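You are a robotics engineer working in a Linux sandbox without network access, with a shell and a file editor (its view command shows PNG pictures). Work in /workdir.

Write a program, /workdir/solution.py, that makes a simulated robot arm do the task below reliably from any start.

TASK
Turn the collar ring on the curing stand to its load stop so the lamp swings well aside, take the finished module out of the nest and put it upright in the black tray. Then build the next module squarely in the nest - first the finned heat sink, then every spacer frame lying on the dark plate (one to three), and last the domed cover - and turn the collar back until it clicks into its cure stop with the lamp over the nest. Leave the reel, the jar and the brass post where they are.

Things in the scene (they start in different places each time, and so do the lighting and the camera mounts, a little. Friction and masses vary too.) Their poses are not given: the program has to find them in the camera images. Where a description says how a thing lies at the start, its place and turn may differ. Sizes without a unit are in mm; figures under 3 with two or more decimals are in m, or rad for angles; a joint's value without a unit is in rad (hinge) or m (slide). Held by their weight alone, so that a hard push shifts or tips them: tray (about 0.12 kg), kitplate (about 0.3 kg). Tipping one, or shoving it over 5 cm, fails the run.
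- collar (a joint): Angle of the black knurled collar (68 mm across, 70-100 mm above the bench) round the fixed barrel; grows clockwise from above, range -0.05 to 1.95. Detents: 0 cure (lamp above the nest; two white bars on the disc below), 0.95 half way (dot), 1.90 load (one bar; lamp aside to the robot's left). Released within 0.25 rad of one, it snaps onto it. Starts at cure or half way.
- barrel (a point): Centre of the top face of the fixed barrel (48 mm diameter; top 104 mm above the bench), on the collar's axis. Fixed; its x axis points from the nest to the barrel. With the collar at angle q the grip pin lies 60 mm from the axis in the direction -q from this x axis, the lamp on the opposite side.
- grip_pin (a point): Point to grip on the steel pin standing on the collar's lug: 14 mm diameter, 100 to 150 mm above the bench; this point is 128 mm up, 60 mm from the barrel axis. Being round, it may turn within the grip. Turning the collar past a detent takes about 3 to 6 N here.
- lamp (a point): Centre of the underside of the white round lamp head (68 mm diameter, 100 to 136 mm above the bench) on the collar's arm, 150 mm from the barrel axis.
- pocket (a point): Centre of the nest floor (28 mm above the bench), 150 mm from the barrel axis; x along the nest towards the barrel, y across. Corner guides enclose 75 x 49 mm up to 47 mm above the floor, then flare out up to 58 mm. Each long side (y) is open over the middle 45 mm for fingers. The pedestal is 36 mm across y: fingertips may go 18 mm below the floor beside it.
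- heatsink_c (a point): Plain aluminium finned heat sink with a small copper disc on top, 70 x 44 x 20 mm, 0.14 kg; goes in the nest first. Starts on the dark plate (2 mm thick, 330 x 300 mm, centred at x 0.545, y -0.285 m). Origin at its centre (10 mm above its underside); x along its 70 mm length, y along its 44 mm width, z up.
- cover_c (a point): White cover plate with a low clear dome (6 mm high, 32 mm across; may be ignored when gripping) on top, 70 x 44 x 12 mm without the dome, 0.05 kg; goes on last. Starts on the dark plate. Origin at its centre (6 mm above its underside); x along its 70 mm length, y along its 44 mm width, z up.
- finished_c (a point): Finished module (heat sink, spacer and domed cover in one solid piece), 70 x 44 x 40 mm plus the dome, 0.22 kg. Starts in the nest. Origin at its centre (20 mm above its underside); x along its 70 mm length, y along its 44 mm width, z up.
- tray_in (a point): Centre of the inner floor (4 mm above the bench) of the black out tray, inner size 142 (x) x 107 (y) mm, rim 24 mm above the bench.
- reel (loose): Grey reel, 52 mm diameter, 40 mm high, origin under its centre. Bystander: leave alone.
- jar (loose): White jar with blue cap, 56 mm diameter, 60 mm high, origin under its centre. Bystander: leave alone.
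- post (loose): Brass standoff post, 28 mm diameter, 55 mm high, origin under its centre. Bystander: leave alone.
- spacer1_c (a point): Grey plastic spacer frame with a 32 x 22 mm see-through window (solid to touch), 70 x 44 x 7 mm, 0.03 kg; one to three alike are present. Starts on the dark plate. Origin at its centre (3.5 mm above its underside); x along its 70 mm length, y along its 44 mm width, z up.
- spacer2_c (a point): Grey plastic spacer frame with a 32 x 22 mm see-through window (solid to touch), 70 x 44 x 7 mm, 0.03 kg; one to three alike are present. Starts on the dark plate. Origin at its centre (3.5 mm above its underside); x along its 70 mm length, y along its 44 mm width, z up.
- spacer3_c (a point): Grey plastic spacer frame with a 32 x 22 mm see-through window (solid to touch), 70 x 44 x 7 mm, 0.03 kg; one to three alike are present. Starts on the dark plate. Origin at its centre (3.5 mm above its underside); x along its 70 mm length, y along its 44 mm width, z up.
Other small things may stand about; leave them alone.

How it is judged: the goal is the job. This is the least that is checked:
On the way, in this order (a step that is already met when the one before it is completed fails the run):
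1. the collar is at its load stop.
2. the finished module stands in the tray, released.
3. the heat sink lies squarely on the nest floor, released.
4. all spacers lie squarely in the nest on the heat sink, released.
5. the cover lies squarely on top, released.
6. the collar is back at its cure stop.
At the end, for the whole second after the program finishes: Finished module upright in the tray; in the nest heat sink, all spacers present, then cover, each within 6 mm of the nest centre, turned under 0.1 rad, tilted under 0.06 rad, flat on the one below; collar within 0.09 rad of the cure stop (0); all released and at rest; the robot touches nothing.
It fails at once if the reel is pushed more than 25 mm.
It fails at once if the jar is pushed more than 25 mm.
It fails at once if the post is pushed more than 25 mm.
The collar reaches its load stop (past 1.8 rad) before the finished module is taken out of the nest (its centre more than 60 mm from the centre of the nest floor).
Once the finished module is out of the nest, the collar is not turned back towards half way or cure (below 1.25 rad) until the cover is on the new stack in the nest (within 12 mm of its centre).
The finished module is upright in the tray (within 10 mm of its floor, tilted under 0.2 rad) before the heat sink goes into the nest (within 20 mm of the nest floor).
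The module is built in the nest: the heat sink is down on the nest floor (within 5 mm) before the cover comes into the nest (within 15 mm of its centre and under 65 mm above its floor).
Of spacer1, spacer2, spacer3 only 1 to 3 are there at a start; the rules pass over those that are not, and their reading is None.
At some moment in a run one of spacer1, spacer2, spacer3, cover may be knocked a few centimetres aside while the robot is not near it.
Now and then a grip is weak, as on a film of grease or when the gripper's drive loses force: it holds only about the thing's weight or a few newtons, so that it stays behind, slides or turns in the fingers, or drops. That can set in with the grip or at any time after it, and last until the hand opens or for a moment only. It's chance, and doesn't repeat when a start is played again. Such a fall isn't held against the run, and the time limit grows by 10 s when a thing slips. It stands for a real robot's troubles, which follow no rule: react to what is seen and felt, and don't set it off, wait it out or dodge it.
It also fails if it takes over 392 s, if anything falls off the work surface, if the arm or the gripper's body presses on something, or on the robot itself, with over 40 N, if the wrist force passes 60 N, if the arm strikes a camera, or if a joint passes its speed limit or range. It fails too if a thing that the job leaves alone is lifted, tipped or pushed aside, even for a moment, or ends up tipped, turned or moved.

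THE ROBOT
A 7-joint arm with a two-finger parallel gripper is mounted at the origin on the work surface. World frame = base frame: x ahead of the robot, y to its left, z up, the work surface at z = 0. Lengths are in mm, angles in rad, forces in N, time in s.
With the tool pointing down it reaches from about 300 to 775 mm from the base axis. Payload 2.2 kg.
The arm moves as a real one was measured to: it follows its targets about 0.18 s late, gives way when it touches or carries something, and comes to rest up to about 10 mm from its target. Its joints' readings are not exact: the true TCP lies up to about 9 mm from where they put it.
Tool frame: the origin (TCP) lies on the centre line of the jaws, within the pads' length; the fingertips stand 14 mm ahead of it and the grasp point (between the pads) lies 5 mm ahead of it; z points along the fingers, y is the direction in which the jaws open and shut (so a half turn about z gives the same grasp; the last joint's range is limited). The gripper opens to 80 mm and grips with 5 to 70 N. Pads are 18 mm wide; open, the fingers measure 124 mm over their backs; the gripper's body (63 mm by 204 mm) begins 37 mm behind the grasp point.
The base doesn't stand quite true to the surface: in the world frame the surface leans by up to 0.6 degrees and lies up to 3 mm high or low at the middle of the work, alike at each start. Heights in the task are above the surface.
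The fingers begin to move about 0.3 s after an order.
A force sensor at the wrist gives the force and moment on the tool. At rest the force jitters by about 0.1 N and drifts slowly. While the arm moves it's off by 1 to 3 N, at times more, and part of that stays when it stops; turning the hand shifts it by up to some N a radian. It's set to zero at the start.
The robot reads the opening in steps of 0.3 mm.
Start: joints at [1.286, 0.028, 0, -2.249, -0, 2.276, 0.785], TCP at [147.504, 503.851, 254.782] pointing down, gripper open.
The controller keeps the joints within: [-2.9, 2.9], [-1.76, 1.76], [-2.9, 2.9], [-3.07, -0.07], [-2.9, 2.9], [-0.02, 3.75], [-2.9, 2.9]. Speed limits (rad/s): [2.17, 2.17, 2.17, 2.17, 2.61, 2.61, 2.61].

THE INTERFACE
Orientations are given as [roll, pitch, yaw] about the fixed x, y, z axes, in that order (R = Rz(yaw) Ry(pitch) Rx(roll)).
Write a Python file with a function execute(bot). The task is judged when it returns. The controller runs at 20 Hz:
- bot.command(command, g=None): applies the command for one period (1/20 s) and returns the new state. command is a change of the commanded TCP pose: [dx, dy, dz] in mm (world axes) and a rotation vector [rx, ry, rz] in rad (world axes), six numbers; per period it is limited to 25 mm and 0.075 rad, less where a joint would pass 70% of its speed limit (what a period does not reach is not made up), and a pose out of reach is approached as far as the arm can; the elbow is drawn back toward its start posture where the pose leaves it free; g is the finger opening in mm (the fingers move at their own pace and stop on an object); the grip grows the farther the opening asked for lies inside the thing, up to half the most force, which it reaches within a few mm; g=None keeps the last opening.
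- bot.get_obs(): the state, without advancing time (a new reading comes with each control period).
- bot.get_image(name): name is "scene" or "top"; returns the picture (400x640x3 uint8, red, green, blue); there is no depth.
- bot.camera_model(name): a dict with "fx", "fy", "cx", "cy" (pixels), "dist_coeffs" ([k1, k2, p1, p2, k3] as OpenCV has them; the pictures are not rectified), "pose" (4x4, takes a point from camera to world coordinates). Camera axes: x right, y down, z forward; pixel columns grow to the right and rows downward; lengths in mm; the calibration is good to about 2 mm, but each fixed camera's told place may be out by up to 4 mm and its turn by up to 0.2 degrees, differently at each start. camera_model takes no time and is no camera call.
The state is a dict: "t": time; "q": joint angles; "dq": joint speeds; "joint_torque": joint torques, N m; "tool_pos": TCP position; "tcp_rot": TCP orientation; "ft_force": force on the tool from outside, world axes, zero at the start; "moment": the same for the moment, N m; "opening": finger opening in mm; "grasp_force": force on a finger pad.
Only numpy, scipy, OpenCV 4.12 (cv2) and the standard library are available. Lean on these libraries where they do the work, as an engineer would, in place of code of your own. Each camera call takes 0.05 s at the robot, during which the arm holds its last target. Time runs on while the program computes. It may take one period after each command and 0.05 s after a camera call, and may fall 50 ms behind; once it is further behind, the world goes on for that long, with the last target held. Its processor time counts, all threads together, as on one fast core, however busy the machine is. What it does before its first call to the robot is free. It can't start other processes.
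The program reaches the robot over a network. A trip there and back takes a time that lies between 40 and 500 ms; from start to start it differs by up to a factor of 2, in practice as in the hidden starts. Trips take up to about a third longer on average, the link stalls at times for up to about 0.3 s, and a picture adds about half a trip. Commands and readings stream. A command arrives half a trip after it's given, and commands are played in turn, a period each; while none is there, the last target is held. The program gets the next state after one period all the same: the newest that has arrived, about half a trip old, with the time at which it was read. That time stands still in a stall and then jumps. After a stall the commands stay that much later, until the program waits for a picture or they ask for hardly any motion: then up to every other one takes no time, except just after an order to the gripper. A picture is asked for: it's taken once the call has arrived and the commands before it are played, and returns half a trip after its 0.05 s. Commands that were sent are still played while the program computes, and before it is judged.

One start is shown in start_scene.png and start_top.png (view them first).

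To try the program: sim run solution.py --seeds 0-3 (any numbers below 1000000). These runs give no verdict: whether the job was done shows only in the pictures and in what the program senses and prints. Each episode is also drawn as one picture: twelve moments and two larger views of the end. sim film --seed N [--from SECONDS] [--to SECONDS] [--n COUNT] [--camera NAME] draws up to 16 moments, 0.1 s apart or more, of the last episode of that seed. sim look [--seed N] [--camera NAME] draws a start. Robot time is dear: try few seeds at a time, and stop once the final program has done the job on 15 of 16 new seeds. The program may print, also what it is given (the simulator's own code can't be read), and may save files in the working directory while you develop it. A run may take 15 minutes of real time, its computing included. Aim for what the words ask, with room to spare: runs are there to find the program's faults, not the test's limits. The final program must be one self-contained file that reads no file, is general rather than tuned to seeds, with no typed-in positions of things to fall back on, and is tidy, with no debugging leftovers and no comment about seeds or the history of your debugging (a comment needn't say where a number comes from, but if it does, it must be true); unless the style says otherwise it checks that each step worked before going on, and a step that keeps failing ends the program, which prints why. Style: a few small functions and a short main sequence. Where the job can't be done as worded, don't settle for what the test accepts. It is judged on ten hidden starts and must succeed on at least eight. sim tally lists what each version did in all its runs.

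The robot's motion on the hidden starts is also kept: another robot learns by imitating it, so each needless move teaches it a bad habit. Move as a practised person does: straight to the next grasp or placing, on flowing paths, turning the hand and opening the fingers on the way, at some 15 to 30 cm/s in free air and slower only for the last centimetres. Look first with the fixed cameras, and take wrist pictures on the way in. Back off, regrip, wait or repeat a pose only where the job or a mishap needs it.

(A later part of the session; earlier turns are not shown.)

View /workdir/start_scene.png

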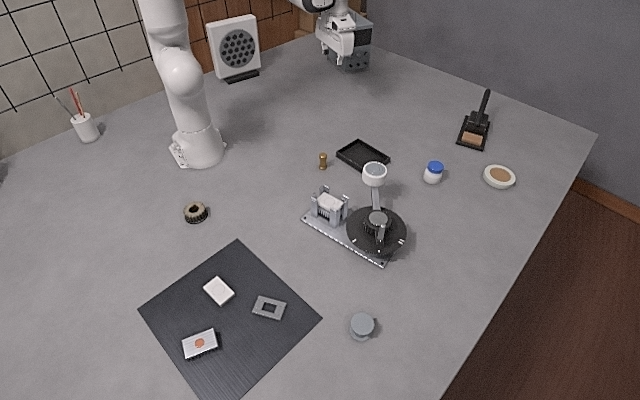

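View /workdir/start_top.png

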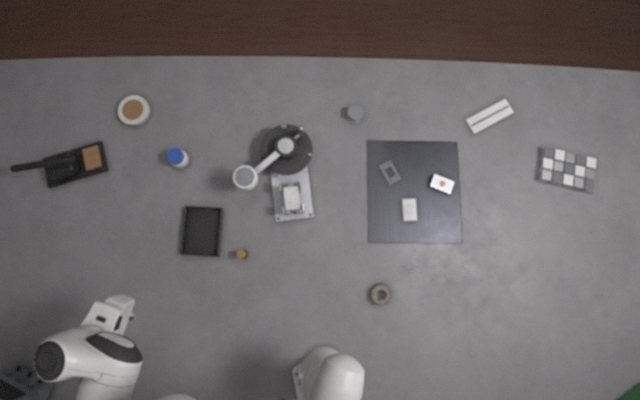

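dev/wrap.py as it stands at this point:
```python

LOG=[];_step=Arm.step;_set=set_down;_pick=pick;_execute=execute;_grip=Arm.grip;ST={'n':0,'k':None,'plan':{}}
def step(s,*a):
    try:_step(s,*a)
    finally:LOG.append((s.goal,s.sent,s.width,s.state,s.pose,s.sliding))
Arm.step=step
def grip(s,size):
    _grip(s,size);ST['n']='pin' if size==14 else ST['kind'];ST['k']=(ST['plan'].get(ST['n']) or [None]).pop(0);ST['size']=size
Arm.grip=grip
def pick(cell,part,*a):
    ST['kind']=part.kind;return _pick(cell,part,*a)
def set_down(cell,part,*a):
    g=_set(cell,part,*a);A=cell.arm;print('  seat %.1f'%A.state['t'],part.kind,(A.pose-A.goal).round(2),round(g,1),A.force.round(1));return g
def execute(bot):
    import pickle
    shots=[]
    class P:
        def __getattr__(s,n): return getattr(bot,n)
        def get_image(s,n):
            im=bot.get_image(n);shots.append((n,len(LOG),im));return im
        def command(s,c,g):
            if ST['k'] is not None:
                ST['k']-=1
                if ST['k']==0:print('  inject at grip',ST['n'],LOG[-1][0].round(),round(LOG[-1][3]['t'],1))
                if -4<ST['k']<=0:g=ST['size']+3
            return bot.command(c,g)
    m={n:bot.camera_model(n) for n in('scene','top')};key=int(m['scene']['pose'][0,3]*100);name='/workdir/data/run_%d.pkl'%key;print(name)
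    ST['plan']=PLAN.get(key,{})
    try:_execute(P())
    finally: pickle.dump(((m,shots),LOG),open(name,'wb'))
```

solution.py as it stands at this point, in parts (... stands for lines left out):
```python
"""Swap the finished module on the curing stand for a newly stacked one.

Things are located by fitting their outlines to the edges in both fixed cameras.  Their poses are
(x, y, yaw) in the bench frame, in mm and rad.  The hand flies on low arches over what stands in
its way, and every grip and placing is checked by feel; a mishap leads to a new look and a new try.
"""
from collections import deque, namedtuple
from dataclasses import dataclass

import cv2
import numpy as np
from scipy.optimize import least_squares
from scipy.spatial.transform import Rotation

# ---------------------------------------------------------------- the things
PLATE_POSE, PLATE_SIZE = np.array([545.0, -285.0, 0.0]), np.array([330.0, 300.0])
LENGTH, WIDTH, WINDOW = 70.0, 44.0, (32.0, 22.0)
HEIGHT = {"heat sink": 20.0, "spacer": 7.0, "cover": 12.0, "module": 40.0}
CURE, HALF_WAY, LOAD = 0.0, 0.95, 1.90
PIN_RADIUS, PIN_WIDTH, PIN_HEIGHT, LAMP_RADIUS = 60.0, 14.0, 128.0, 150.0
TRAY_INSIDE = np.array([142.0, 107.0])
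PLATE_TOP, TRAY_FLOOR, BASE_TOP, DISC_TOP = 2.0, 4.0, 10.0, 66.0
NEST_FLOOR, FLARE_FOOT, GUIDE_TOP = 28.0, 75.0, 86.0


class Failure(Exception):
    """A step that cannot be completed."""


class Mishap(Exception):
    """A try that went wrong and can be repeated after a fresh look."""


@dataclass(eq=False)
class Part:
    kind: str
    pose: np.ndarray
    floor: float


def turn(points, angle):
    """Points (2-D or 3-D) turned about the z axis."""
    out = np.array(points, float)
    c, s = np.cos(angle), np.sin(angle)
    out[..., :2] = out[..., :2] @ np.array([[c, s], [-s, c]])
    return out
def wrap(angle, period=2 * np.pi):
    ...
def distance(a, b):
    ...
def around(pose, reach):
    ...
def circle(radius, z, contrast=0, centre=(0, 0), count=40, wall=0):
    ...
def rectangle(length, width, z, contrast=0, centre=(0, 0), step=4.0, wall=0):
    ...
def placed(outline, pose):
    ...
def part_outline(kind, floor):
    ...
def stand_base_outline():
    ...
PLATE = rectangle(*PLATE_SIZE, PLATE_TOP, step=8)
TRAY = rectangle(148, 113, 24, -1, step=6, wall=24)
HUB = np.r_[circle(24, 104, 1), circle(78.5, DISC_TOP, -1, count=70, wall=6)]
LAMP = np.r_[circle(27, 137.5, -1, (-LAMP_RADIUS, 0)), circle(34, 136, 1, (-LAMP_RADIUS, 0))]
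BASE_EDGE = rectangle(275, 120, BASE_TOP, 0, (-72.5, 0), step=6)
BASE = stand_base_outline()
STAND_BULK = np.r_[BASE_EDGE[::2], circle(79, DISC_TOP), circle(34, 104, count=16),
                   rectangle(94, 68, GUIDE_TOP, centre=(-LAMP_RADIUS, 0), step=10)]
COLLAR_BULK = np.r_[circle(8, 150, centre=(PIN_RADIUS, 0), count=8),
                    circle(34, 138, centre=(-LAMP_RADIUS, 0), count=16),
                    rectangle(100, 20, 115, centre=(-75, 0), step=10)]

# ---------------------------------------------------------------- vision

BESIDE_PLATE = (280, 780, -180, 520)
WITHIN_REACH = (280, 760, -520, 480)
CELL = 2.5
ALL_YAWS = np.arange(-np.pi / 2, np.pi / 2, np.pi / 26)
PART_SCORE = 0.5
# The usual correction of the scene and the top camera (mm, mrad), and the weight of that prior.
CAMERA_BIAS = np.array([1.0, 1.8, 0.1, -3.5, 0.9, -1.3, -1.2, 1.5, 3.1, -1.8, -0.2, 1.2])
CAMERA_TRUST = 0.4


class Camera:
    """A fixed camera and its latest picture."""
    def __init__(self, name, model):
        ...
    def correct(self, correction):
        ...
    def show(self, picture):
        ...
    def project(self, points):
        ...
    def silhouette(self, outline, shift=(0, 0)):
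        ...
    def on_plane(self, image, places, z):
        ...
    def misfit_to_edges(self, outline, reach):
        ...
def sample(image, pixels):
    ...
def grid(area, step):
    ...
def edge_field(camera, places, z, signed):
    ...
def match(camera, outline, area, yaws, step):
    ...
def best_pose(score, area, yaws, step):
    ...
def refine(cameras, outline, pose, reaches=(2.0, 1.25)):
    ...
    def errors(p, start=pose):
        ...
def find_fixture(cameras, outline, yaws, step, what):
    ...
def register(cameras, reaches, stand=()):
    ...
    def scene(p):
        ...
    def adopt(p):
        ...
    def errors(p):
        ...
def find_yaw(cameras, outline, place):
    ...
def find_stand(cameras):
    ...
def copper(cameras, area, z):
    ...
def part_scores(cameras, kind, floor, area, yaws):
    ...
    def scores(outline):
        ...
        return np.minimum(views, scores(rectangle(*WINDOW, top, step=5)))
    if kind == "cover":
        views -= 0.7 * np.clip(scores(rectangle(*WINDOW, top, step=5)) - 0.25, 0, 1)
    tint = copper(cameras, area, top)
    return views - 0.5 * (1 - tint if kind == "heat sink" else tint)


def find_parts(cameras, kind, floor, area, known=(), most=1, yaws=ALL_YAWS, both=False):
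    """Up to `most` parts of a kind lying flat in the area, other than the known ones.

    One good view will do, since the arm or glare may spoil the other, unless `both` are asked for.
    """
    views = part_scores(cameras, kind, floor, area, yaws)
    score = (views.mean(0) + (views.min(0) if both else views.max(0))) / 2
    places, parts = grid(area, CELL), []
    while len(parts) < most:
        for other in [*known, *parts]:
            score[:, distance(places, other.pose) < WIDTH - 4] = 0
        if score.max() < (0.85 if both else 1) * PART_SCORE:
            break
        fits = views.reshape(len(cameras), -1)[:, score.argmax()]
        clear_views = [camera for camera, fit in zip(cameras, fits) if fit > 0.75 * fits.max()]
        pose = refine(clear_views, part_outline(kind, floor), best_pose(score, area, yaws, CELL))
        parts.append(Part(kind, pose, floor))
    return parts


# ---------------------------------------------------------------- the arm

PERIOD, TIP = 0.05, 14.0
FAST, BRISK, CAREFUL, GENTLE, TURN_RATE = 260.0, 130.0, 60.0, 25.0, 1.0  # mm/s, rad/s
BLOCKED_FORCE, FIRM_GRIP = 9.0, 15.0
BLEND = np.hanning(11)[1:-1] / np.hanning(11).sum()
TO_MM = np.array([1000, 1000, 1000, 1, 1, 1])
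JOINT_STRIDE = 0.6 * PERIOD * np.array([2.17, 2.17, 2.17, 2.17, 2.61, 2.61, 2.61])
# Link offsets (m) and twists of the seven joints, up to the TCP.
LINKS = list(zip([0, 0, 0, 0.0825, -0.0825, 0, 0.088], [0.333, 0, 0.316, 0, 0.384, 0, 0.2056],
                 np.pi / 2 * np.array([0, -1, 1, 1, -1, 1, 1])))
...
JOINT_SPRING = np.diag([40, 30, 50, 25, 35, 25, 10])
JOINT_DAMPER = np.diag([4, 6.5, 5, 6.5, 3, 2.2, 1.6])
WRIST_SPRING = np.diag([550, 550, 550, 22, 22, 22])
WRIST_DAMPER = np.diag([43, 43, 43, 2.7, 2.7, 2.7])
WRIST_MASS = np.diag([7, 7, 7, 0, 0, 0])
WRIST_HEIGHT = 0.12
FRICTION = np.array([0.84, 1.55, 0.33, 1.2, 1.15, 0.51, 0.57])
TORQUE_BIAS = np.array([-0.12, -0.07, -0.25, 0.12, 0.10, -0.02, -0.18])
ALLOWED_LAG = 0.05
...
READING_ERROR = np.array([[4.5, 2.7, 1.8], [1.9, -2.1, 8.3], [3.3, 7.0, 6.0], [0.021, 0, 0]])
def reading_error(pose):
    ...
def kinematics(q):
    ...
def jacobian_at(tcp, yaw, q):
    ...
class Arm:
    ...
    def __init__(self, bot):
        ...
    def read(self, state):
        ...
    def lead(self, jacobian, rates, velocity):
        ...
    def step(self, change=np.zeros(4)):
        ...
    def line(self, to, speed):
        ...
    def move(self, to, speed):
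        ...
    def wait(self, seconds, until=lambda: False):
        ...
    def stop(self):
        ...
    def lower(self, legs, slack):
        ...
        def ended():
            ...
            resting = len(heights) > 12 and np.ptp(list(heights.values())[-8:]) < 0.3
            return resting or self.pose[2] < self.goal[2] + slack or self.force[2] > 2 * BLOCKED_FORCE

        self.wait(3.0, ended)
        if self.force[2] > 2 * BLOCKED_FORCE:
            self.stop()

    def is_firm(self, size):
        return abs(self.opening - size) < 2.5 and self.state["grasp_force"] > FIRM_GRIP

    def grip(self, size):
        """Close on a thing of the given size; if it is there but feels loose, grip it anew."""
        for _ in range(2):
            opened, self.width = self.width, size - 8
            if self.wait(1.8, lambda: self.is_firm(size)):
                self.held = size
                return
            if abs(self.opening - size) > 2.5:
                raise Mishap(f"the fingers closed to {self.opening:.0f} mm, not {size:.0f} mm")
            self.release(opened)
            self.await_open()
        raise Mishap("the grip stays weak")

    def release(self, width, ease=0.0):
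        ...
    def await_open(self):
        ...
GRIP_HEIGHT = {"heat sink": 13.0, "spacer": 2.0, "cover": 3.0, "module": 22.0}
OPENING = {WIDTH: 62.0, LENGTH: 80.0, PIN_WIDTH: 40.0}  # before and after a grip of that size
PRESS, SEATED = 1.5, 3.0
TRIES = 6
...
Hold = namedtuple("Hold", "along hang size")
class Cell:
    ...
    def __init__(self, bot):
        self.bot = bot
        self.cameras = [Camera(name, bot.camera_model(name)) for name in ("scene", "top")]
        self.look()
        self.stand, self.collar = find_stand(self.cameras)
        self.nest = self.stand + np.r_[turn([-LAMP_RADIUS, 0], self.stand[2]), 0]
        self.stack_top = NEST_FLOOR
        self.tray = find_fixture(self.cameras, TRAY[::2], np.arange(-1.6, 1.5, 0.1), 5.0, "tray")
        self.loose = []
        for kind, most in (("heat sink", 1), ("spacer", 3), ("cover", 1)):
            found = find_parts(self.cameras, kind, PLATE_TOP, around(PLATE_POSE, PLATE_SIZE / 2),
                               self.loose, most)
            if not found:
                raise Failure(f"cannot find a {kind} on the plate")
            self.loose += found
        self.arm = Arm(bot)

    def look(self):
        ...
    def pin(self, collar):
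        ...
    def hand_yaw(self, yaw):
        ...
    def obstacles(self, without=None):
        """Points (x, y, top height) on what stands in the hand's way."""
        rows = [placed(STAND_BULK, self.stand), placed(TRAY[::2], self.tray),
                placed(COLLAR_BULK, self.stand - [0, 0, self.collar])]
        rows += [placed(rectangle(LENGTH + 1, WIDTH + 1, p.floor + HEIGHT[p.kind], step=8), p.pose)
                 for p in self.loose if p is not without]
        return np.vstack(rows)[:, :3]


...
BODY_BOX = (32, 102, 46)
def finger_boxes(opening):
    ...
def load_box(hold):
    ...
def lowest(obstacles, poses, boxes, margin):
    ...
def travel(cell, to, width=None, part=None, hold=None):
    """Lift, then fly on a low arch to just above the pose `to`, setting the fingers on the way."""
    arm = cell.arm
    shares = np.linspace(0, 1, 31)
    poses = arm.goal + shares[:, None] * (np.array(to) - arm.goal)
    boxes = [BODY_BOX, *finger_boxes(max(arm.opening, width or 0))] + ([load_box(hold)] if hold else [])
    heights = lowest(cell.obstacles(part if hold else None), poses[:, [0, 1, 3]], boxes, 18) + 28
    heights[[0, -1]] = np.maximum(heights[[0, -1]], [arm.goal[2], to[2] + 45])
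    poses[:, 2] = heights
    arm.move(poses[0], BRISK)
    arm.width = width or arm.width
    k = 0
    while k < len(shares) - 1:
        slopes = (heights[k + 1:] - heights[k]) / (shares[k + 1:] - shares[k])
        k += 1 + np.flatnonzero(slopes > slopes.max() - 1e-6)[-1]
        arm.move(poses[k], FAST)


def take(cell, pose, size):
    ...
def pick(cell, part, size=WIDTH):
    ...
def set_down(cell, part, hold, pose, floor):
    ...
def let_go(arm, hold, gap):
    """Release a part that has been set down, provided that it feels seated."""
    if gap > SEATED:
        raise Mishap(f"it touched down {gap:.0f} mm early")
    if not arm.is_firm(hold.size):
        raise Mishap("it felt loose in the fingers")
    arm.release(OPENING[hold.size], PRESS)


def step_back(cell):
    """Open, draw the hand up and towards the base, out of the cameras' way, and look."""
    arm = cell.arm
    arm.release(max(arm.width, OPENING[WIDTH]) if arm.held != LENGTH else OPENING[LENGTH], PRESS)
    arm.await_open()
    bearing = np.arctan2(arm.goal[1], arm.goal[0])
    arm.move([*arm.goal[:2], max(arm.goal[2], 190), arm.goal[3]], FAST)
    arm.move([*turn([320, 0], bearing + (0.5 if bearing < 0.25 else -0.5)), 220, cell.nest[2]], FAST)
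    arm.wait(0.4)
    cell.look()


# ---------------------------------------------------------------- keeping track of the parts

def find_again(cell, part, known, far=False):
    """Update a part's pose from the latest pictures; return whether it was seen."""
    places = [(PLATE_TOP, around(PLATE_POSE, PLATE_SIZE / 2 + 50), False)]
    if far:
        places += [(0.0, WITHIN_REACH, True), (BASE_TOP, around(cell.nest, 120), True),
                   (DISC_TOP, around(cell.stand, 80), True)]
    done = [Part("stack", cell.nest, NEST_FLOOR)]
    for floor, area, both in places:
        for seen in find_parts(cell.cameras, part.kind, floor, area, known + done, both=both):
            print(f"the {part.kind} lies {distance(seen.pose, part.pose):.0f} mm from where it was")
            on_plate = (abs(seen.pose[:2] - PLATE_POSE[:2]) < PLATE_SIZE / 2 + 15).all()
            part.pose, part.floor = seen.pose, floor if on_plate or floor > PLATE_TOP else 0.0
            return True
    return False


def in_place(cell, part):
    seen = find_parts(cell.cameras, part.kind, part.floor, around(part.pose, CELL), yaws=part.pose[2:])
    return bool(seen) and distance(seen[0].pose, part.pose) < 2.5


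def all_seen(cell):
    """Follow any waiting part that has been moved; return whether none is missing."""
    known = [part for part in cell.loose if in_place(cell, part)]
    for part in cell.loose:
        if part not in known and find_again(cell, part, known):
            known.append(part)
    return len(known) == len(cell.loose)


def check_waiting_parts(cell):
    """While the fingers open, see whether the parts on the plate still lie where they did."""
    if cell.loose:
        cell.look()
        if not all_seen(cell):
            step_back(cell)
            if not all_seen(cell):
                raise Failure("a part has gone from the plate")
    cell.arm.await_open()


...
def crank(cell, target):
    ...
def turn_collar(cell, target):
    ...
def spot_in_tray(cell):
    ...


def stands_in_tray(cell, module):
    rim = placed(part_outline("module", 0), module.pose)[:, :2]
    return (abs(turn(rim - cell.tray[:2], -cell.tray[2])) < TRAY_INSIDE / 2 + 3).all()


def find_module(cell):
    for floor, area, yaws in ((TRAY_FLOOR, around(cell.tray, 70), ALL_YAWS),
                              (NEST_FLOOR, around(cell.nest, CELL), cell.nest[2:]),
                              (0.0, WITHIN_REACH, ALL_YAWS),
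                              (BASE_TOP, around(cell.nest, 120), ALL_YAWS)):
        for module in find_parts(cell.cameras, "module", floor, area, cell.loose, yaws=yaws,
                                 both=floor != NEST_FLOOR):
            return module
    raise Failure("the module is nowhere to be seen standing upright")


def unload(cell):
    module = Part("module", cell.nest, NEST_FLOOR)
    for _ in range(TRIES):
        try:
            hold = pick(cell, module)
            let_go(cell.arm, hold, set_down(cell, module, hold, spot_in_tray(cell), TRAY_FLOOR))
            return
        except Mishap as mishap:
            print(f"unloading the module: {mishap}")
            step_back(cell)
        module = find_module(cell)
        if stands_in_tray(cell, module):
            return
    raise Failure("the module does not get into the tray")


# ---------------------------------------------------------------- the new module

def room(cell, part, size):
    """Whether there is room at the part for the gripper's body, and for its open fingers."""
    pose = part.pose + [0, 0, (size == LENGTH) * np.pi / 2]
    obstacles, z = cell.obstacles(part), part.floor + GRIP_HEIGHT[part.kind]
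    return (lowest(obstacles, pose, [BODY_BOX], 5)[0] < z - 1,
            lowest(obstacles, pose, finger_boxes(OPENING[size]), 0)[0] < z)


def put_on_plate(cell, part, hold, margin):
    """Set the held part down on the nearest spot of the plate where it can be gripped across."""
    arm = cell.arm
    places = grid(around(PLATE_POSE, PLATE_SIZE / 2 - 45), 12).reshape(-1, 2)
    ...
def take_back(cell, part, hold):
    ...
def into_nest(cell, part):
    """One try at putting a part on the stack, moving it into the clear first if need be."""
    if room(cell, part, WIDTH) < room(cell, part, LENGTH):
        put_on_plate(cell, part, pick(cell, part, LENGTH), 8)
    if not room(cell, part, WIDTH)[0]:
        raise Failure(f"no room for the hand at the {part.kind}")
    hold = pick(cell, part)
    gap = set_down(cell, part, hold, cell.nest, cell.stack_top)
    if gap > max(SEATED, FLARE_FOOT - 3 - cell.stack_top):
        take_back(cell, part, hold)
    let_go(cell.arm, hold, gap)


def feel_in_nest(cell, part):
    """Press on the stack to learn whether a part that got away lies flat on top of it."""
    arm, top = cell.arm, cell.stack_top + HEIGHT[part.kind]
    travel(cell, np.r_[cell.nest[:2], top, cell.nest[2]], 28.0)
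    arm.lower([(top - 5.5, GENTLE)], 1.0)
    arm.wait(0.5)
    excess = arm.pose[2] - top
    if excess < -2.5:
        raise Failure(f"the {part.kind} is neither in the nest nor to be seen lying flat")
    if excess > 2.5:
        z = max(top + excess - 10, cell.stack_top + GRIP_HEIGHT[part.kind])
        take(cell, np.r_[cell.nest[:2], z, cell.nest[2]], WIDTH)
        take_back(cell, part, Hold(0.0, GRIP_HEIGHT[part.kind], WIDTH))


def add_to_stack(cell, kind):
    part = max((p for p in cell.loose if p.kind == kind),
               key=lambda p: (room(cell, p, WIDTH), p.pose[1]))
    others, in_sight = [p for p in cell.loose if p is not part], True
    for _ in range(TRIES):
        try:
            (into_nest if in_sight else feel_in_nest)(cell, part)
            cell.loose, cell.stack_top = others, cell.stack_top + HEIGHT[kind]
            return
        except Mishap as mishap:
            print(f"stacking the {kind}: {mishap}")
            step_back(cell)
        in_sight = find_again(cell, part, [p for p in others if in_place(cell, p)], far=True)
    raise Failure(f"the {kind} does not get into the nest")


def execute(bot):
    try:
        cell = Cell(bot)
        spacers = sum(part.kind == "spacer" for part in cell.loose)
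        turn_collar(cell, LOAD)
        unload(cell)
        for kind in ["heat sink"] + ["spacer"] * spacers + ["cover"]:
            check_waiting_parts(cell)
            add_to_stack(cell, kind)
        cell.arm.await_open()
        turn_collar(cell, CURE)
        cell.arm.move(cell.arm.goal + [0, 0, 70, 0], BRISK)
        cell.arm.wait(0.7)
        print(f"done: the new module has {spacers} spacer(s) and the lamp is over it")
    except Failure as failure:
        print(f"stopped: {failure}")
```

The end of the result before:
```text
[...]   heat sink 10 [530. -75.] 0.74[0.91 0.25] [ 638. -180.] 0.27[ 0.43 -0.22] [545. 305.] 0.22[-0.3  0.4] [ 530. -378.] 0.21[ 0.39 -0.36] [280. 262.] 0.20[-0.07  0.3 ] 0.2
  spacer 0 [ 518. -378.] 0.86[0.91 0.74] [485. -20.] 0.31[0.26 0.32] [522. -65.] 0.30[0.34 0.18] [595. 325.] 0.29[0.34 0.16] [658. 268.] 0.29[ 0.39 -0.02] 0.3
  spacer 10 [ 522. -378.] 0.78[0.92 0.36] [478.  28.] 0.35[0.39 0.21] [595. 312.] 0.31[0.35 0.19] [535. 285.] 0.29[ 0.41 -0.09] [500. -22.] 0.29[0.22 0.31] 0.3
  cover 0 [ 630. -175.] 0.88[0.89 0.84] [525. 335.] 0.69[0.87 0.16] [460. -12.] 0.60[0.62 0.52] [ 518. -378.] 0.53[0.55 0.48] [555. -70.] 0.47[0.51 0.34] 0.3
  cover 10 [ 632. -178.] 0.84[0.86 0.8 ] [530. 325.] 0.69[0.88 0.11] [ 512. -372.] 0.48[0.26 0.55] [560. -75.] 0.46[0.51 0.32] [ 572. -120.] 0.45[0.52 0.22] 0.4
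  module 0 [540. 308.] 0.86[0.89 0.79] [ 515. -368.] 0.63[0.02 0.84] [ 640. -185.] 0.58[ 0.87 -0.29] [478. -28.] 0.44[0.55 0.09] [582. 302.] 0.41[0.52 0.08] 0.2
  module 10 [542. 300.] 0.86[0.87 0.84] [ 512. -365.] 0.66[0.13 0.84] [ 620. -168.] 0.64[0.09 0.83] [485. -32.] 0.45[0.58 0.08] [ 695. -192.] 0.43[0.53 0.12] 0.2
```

```bash
cd /workdir; python3 - <<'E'
s=open('solution.py').read()
def rep(a,b,new):
    global s
    i=s.index(a);j=s.index(b,i);s=s[:i]+new+s[j:]
def sub(a,b):
    global s
    assert a in s,a
    s=s.replace(a,b)
sub("from collections import deque, namedtuple\n","from collections import deque, namedtuple\nfrom copy import copy\n")
sub("    floor: float\n","    floor: float\n    score: float = 1.0\n")
sub("PART_SCORE = 0.5\n","FAINT, PLAIN, SURE = 0.33, 0.5, 0.62  # match scores of a part\n")
rep("def find_parts(","    places, parts",'''def find_parts(cameras, kind, floor, area, known=(), most=1, yaws=ALL_YAWS, least=PLAIN, before=()):
    """Up to `most` parts of a kind lying flat in the area, other than the known ones.

    One good view will do, since the arm or glare may spoil the other.  Whatever already looked
    like such a part to the cameras `before` is discounted.
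    """
    views = part_scores(cameras, kind, floor, area, yaws)
    if before:
        views -= np.clip(part_scores(before, kind, floor, area, yaws) - 0.2, 0, 1)
    score = (views.mean(0) + views.max(0)) / 2
''')
sub("(0.85 if both else 1) * PART_SCORE","least")
sub("parts.append(Part(kind, pose, floor))","parts.append(Part(kind, pose, floor, score.max()))")
sub("BLOCKED_FORCE, FIRM_GRIP = 9.0, 15.0","BLOCKED_FORCE, FIRM_GRIP, SOME_GRIP = 9.0, 8.0, 1.0")
sub('''    def is_firm(self, size):
        return abs(self.opening - size) < 2.5 and self.state["grasp_force"] > FIRM_GRIP''','''    def holds(self, size, force):
        return abs(self.opening - size) < 2.5 and self.state["grasp_force"] > force''')
sub("self.is_firm(size)","self.holds(size, FIRM_GRIP)");sub("arm.is_firm(hold.size)","arm.holds(hold.size, SOME_GRIP)")
sub("        self.nest = self.stand +","        self.first_views = [copy(camera) for camera in self.cameras]\n        self.nest = self.stand +")
sub("placed(TRAY[::2], self.tray),\n                placed(COLLAR_BULK, self.stand - [0, 0, self.collar])]","placed(COLLAR_BULK, self.stand - [0, 0, self.collar]),\n                placed(TRAY[::2], self.tray), placed(PLATE, PLATE_POSE)]")
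rep("def find_again(","def in_place",'''def find_strays(cell, kind, known, least):
    """Parts of a kind that have come to lie off the plate: on the bench or on the stand."""
    places = ((0.0, WITHIN_REACH), (BASE_TOP, around(cell.nest, 120)), (DISC_TOP, around(cell.stand, 80)))
    return [part for floor, area in places
            for part in find_parts(cell.cameras, kind, floor, area, known, least=least,
                                   before=cell.first_views)]


def find_again(cell, part, known, least, far=True):
    """Update a part's pose from the latest pictures; return whether it was seen."""
    seen = find_parts(cell.cameras, part.kind, PLATE_TOP, around(PLATE_POSE, PLATE_SIZE / 2 + 10),
                      known, least=least)
    if far and not (seen and seen[0].score > SURE):
        occupied = [Part("stack", cell.nest, NEST_FLOOR)]
        occupied += [Part("tray", spot, TRAY_FLOOR) for spot in grid(around(cell.tray, 60), 40).reshape(-1, 2)]
        seen += find_strays(cell, part.kind, known + occupied, least)
    if seen:
        best = max(seen, key=lambda p: p.score)
        print(f"the {part.kind} lies {distance(best.pose, part.pose):.0f} mm from where it was")
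        part.pose, part.floor = best.pose, best.floor
    return bool(seen)


''')
sub("def all_seen(cell):","def all_seen(cell, far):");sub("find_again(cell, part, known):\n            known","find_again(cell, part, known, FAINT if far else PLAIN, far):\n            known")
sub("        if not all_seen(cell):\n            step_back(cell)\n            if not all_seen(cell):","        if not all_seen(cell, far=False):\n            step_back(cell)\n            if not all_seen(cell, far=True):")
rep("def find_module","def unload",'''def find_module(cell):
    seen = (find_parts(cell.cameras, "module", TRAY_FLOOR, around(cell.tray, 70), least=SURE)
            or find_parts(cell.cameras, "module", NEST_FLOOR, around(cell.nest, CELL), yaws=cell.nest[2:])
            or find_strays(cell, "module", cell.loose, SURE))
    if not seen:
        raise Failure("the module is nowhere to be seen standing upright")
    return max(seen, key=lambda p: p.score)


''')
sub('''def room(cell, part, size):
    """Whether there is room at the part for the gripper's body, and for its open fingers."""
    pose = part.pose + [0, 0, (size == LENGTH) * np.pi / 2]
    obstacles, z = cell.obstacles(part), part.floor + GRIP_HEIGHT[part.kind]
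    return (lowest(obstacles, pose, [BODY_BOX], 5)[0] < z - 1,
            lowest(obstacles, pose, finger_boxes(OPENING[size]), 0)[0] < z)
''','''def has_room(cell, part, size, shifts=(0, 0, 0)):
    """Whether the open hand fits round the part, for each of the shifts from where it lies."""
    poses = part.pose + np.atleast_2d(shifts) + [0, 0, (size == LENGTH) * np.pi / 2]
    obstacles, z = cell.obstacles(part), part.floor + GRIP_HEIGHT[part.kind]
    return ((lowest(obstacles, poses, [BODY_BOX], 5) < z - 1)
            & (lowest(obstacles, poses, finger_boxes(OPENING[size]), 0) < z))


def slide_clear(cell, part):
    """Press on a part that cannot be gripped where it lies and draw it to where it can."""
    arm, obstacles, top = cell.arm, cell.obstacles(part), part.floor + HEIGHT[part.kind]
    presses = np.array([(*(part.pose[:2] + turn([x, y], part.pose[2])), yaw)
                        for x in (0, -18, 18) for y in (0, -11, 11) for yaw in ALL_YAWS])
    shifts = np.array([turn([length, 0, 0], a) for length in (50, 75, 100) for a in np.arange(0, 6.2, 0.39)])
    useful = has_room(cell, part, WIDTH, 0.75 * shifts) | has_room(cell, part, LENGTH, 0.75 * shifts)
    for shift in shifts[useful]:
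        way = np.linspace(0, 1, 5)[:, None] * shift
        if lowest(obstacles, part.pose + way[1:], [(LENGTH / 2, WIDTH / 2, 0)], -2).max() > part.floor:
            continue
        fits = np.all([lowest(obstacles, presses + w, [BODY_BOX, *finger_boxes(0)], 3) < top - 1
                       for w in way], 0)
        if fits.any():
            x, y, yaw = presses[fits.argmax()]
            travel(cell, [x, y, top, yaw], 1.0)
            arm.lower([(top + 28, BRISK), (top + 9, CAREFUL), (top - 1, GENTLE)], 2.5)
            arm.move([x, y, top - 8, yaw], GENTLE)
            arm.move(arm.goal + np.r_[shift, 0], CAREFUL)
            arm.wait(0.3)
            arm.move(arm.goal + [0, 0, 40, 0], BRISK)
            raise Mishap("it had to be drawn into the clear")
    raise Failure(f"no room for the hand at the {part.kind}")
''')
rep("    if room(cell, part, WIDTH) <","    hold = pick(cell, part)\n    gap",'''    if not has_room(cell, part, WIDTH)[0]:
        if not has_room(cell, part, LENGTH)[0]:
            slide_clear(cell, part)
        put_on_plate(cell, part, pick(cell, part, LENGTH), 8)
''')
sub('''    """Press on the stack to learn whether a part that got away lies flat on top of it."""''','''    """Press on the stack to learn whether a part that got away lies on it; fetch it if askew."""''')
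sub('''    if excess < -2.5:
        raise Failure(f"the {part.kind} is neither in the nest nor to be seen lying flat")
''','')
sub("Hold(0.0, GRIP_HEIGHT[part.kind], WIDTH))\n","Hold(0.0, GRIP_HEIGHT[part.kind], WIDTH))\n    return excess > -2.5\n")
rep("def add_to_stack","def execute",'''def add_to_stack(cell, kind):
    part = max((p for p in cell.loose if p.kind == kind),
               key=lambda p: (has_room(cell, p, WIDTH)[0], p.pose[1]))
    others, in_sight = [p for p in cell.loose if p is not part], True
    for _ in range(TRIES):
        least = SURE
        try:
            if in_sight:
                into_nest(cell, part)
            if in_sight or feel_in_nest(cell, part):
                cell.loose, cell.stack_top = others, cell.stack_top + HEIGHT[kind]
                return
            least = FAINT
        except Mishap as mishap:
            print(f"stacking the {kind}: {mishap}")
        step_back(cell)
        in_sight = find_again(cell, part, [p for p in others if in_place(cell, p)], least)
        if not in_sight and least == FAINT:
            raise Failure(f"the {kind} is neither in the nest nor to be seen lying flat")
    raise Failure(f"the {kind} does not get into the nest")


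''')
sub('''    arm.release(max(arm.width, OPENING[WIDTH]) if arm.held != LENGTH else OPENING[LENGTH], PRESS)
    arm.await_open()
''','''    if arm.held or arm.state["grasp_force"] > SOME_GRIP and arm.force[2] < 3:
        arm.release(min(arm.opening + 20, OPENING[LENGTH]), PRESS)
        arm.await_open()
''')
sub('"""Open, draw the hand','"""Let go, draw the hand')
sub("TRIES = 6","TRIES = 8")
open('solution.py','w').write(s)
E
(cat solution.py dev/wrap.py; echo "PLAN={90476:{'heat sink':[20],'spacer':[44],'cover':[22]},90075:{'spacer':[28,None,33],'cover':[45]}}") > dev/try.py; sim run dev/try.py --seeds 5-6
```

```text
seed 5: ran (97.73 s, 1.27 s of it while the program computed)
  peaks (forces smoothed over 0.04 s; joint_speed as a share of its limit): {'wrist_N': 8.53, 'joint_speed': 0.52}
  printed:
    /workdir/data/run_90476.pkl
      seat 15.5 module [ 1.2  -0.97  3.05  0.  ] 1.6 [-0.7 -0.2  2.5]
      inject at grip heat sink [ 542. -114.  104.    0.] 22.1
    stacking the heat sink: it slipped from the fingers
    the heat sink lies 214 mm from where it was
    stacking the heat sink: it had to be drawn into the clear
    the heat sink lies 70 mm from where it was
      seat 39.7 heat sink [-0.24  1.86  1.88 -0.02] 0.4 [ 0.6  0.2 -1.8]
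      seat 47.8 heat sink [-0.22  0.27  2.07  0.  ] 0.6 [ 0.5 -0.4 -1.3]
      inject at grip spacer [488.  25. 101.  -0.] 55.1
    stacking the spacer: it slipped from the fingers
    the cover lies 42 mm from where it was
      inject at grip cover [570. -99. 170.  -0.] 70.1
    stacking the cover: it slipped from the fingers
    the cover lies 148 mm from where it was
      seat 79.6 cover [ 0.97  1.54  2.69 -0.01] 1.2 [ 0.5 -0.3 -0.1]
      seat 87.6 cover [-1.05  0.    2.39  0.  ] 0.9 [ 0.3 -0.4  0.9]
    done: the new module has 1 spacer(s) and the lamp is over it
seed 6: ran (107.28 s, 2.1 s of it while the program computed)
  peaks (forces smoothed over 0.04 s; joint_speed as a share of its limit): {'wrist_N': 10.29, 'joint_speed': 0.56}
  printed:
    /workdir/data/run_90075.pkl
      seat 15.7 module [ 1.5  -0.61  3.28  0.  ] 1.8 [-1.1 -0.5  3.9]
      seat 26.0 heat sink [-0.2   0.28  2.78  0.  ] 1.3 [ 0.2 -0.7 -0.3]
    the spacer lies 63 mm from where it was
      inject at grip spacer [524. -43. 179.  -0.] 32.6
    stacking the spacer: it slipped from the fingers
    the spacer lies 245 mm from where it was
    stacking the spacer: it had to be drawn into the clear
    the spacer lies 47 mm from where it was
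      seat 67.2 spacer [0.08 1.02 2.31 0.  ] 0.8 [-1.2 -0.6  3.6]
      inject at grip spacer [455.  35. 116.  -0.] 73.9
    stacking the spacer: it slipped from the fingers
      inject at grip cover [455.  46.  71.  -0.] 88.9
      seat 89.6 cover [-0.45 -0.26  2.81  0.  ] 1.3 [0.5 0.1 0.3]
    stacking the cover: it felt loose in the fingers
    done: the new module has 2 spacer(s) and the lamp is over it
seed 5 drawn, picture: /workdir/pics/film_37_5.png
seed 6 drawn, picture: /workdir/pics/film_37_6.png
2 run
```

View /workdir/pics/film_37_5.png

View /workdir/pics/film_37_6.png

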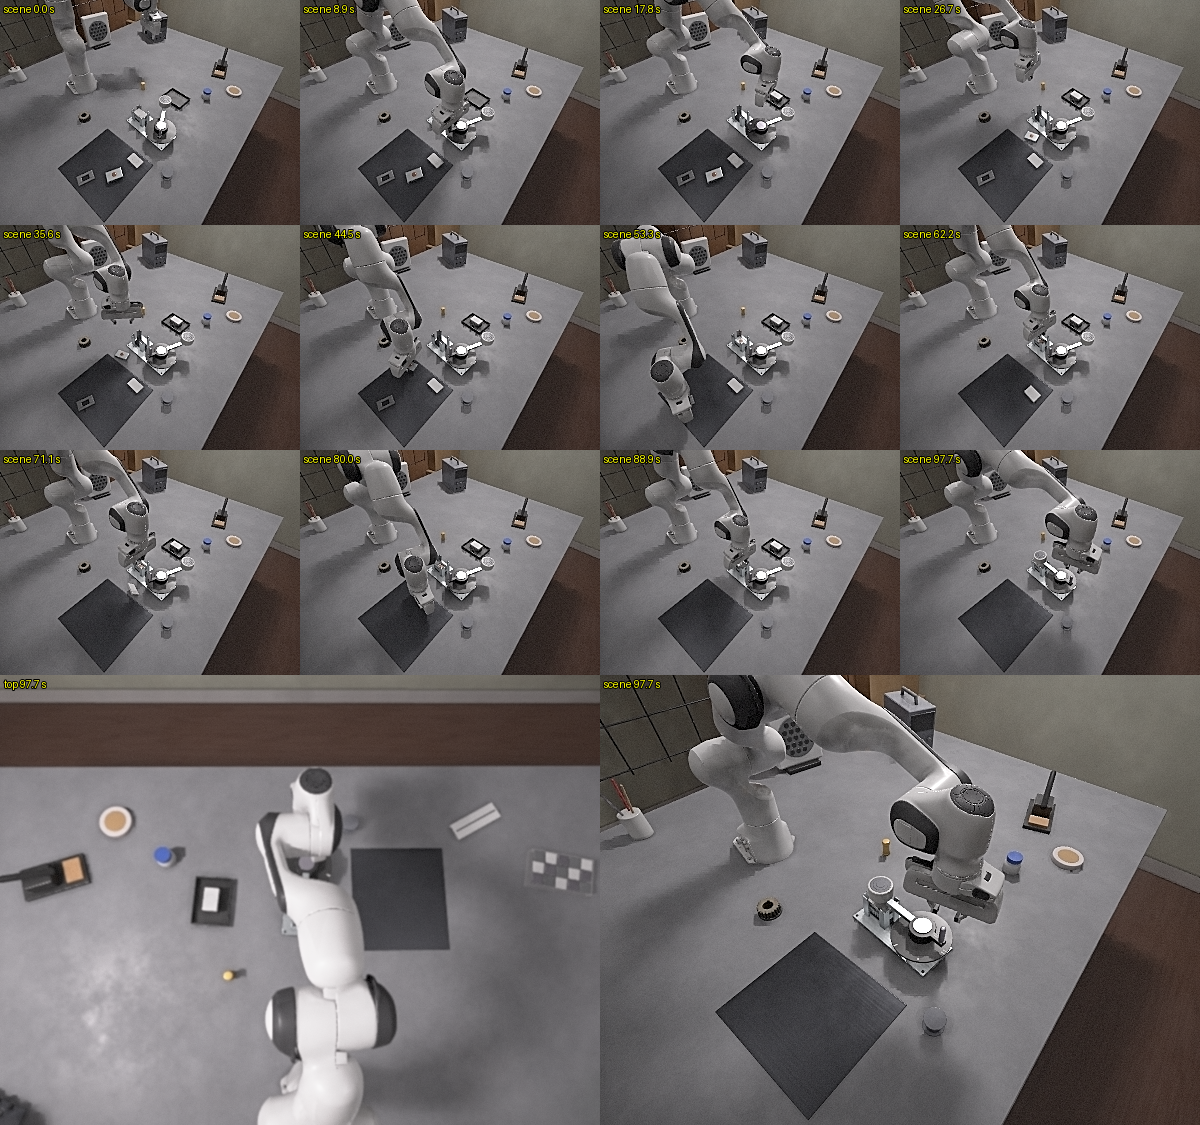

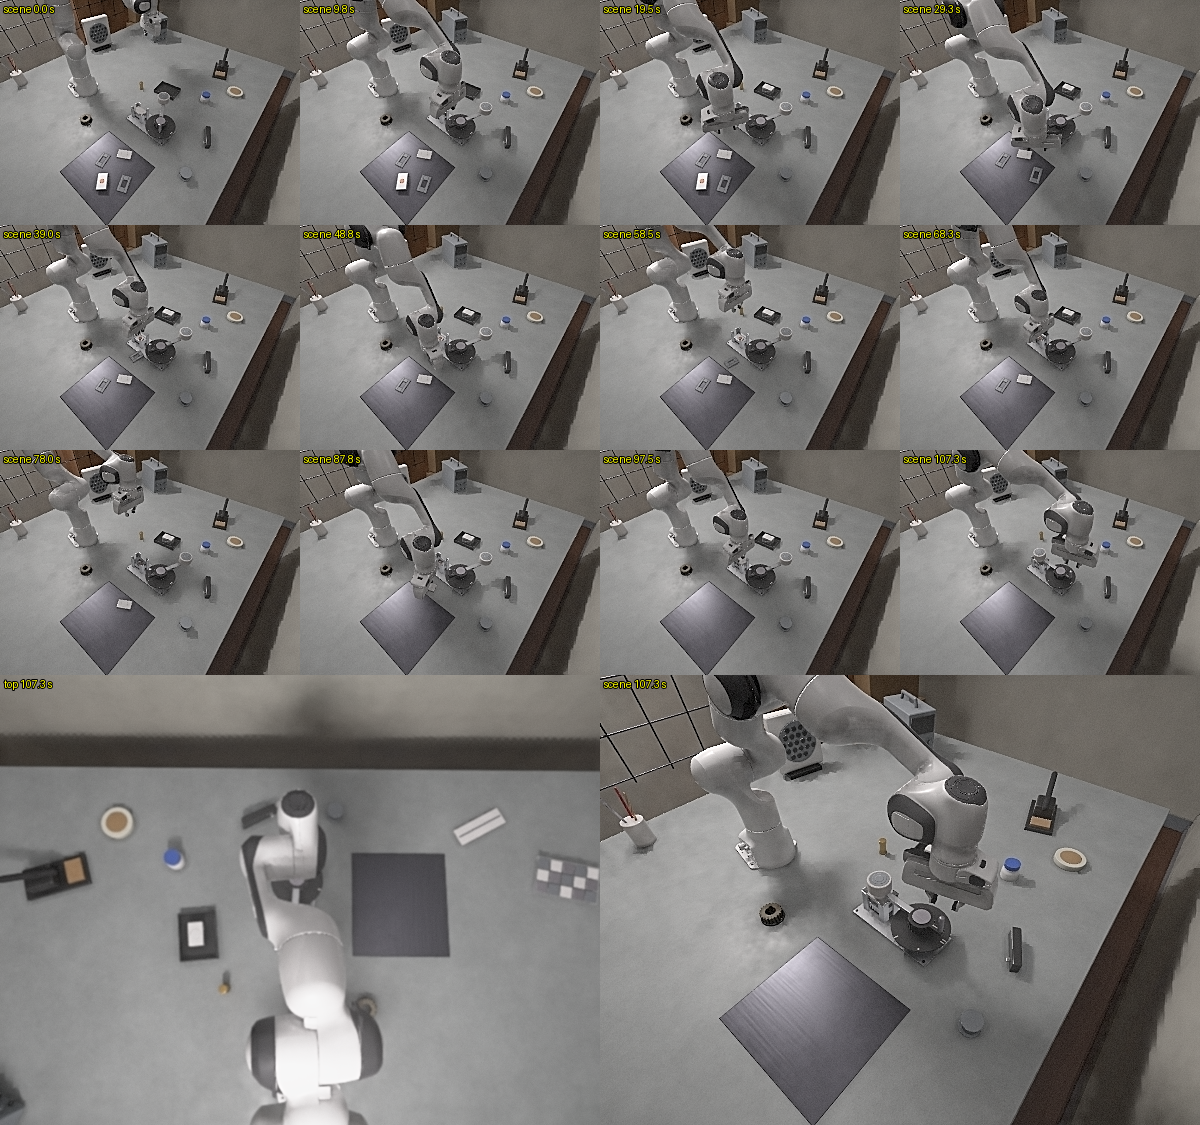

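```bash
cd /workdir; python3 - <<'E'
s=open('solution.py').read()
def sub(a,b):
    global s
    assert a in s,a
    s=s.replace(a,b)
sub('''    if arm.held or arm.state["grasp_force"] > SOME_GRIP and arm.force[2] < 3:''','''    if arm.opening > arm.width + 1.5:''')
sub('''    heights[[0, -1]] =''','''    off_plate = (abs(poses[:, :2] - PLATE_POSE[:2]) > PLATE_SIZE / 2 + 20).any(1)
    heights = np.maximum(heights, off_plate * (BYSTANDER_TOP + 22 + (hold.hang if hold else 0)))
    heights[[0, -1]] =''')
sub("NEST_FLOOR, FLARE_FOOT, GUIDE_TOP = 28.0, 75.0, 86.0\n","NEST_FLOOR, FLARE_FOOT, GUIDE_TOP = 28.0, 75.0, 86.0\nBYSTANDER_TOP = 60.0\n")
open('solution.py','w').write(s)
s=open('dev/wrap.py').read()
s=s.replace("    ST['kind']=part.kind;","    off=(ST['plan'].get('off '+part.kind) or [None]).pop(0)\n    if off:part.pose=part.pose+turn(off,part.pose[2]);print('  offset',off)\n    ST['kind']=part.kind;")
open('dev/wrap.py','w').write(s)
E
(cat solution.py dev/wrap.py; echo "PLAN={93011:{'off spacer':[(20,0,0),None,(3,20,0)],'off cover':[(-7,0,0),(0,0,0)],'pin':[None,4]},90804:{'off heat sink':[(5,0,0)],'off spacer':[(-10,0,.3),None,(5,-48,0)],'off cover':[(-28,0,0)]}}") > dev/try.py; sim run dev/try.py --seeds 8-9
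```

```text
seed 8: ran (103.25 s, 0.18 s of it while the program computed)
  peaks (forces smoothed over 0.04 s; joint_speed as a share of its limit): {'wrist_N': 14.08, 'joint_speed': 0.54}
  printed:
    /workdir/data/run_93011.pkl
      seat 14.8 module [ 1.18 -1.15  3.07  0.  ] 1.6 [-0.6  0.2  1.7]
      seat 25.7 heat sink [0.01 0.09 2.21 0.  ] 0.7 [-1.2  0.   5.3]
    the cover lies 71 mm from where it was
      offset (20, 0, 0)
      seat 34.0 spacer [ 0.  0.  0. -0.] 34.9 [-1.1  0.3  9.1]
      seat 37.4 spacer [ 0.92 -1.92  3.11 -0.  ] 1.6 [-0.7  0.6  2.7]
    stacking the spacer: it sat askew and is back on the plate
    the spacer lies 21 mm from where it was
      seat 47.6 spacer [0.18 0.07 2.45 0.  ] 0.9 [-0.2  0.8 -0.6]
      offset (3, 20, 0)
    stacking the spacer: a finger landed on something
    the spacer lies 19 mm from where it was
      seat 63.3 spacer [ 0.6  -0.09  2.5   0.  ] 1.0 [-1.1  0.1  3.4]
      offset (-7, 0, 0)
      seat 72.1 cover [ 5.73  1.13 14.18  0.  ] 12.7 [-2.5  0.2 10.3]
      seat 75.6 cover [ 1.88 -0.68  5.9  -0.  ] 4.4 [-1.   0.5  5. ]
    stacking the cover: it touched down 4 mm early
    the cover lies 8 mm from where it was
      offset (0, 0, 0)
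      seat 85.3 cover [0.27 0.   1.92 0.  ] 0.4 [-2.9 -0.4  9.6]
      inject at grip pin [585.  71. 121.   0.] 89.3
    turning the collar: it slipped from the fingers
    done: the new module has 2 spacer(s) and the lamp is over it
seed 9: ran (98.52 s, 0.53 s of it while the program computed)
  peaks (forces smoothed over 0.04 s; joint_speed as a share of its limit): {'wrist_N': 10.95, 'joint_speed': 0.57}
  printed:
    /workdir/data/run_90804.pkl
      seat 14.5 module [ 1.14 -0.7   3.09  0.  ] 1.6 [-0.8 -0.7  2.3]
      offset (5, 0, 0)
      seat 24.3 heat sink [1.46 0.53 2.71 0.  ] 1.2 [ 0.7  0.1 -1.6]
      offset (-10, 0, 0.3)
    stacking the spacer: the fingers closed to 48 mm, not 44 mm
    the spacer lies 10 mm from where it was
      seat 40.1 spacer [0.51 0.16 2.76 0.  ] 1.3 [ 0.1  0.3 -0.4]
      offset (5, -48, 0)
    stacking the spacer: a finger landed on something
    the spacer lies 51 mm from where it was
    stacking the spacer: it slipped from the fingers
    the cover lies 62 mm from where it was
      offset (-28, 0, 0)
      seat 68.9 cover [0. 0. 0. 0.] 22.2 [-1.9  0.   9.2]
      seat 71.8 cover [-0.43 -0.97  2.12  0.  ] 0.6 [-0.4 -0.3 -0.9]
    stacking the cover: it sat askew and is back on the plate
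    the cover lies 29 mm from where it was
    stacking the cover: it slipped from the fingers
    the cover lies 2 mm from where it was
      seat 88.7 cover [-1.83 -0.28  2.49  0.  ] 1.0 [-0.8 -0.1 -0.6]
    done: the new module has 2 spacer(s) and the lamp is over it
seed 8 drawn, picture: /workdir/pics/film_39_8.png
seed 9 drawn, picture: /workdir/pics/film_39_9.png
2 run
```

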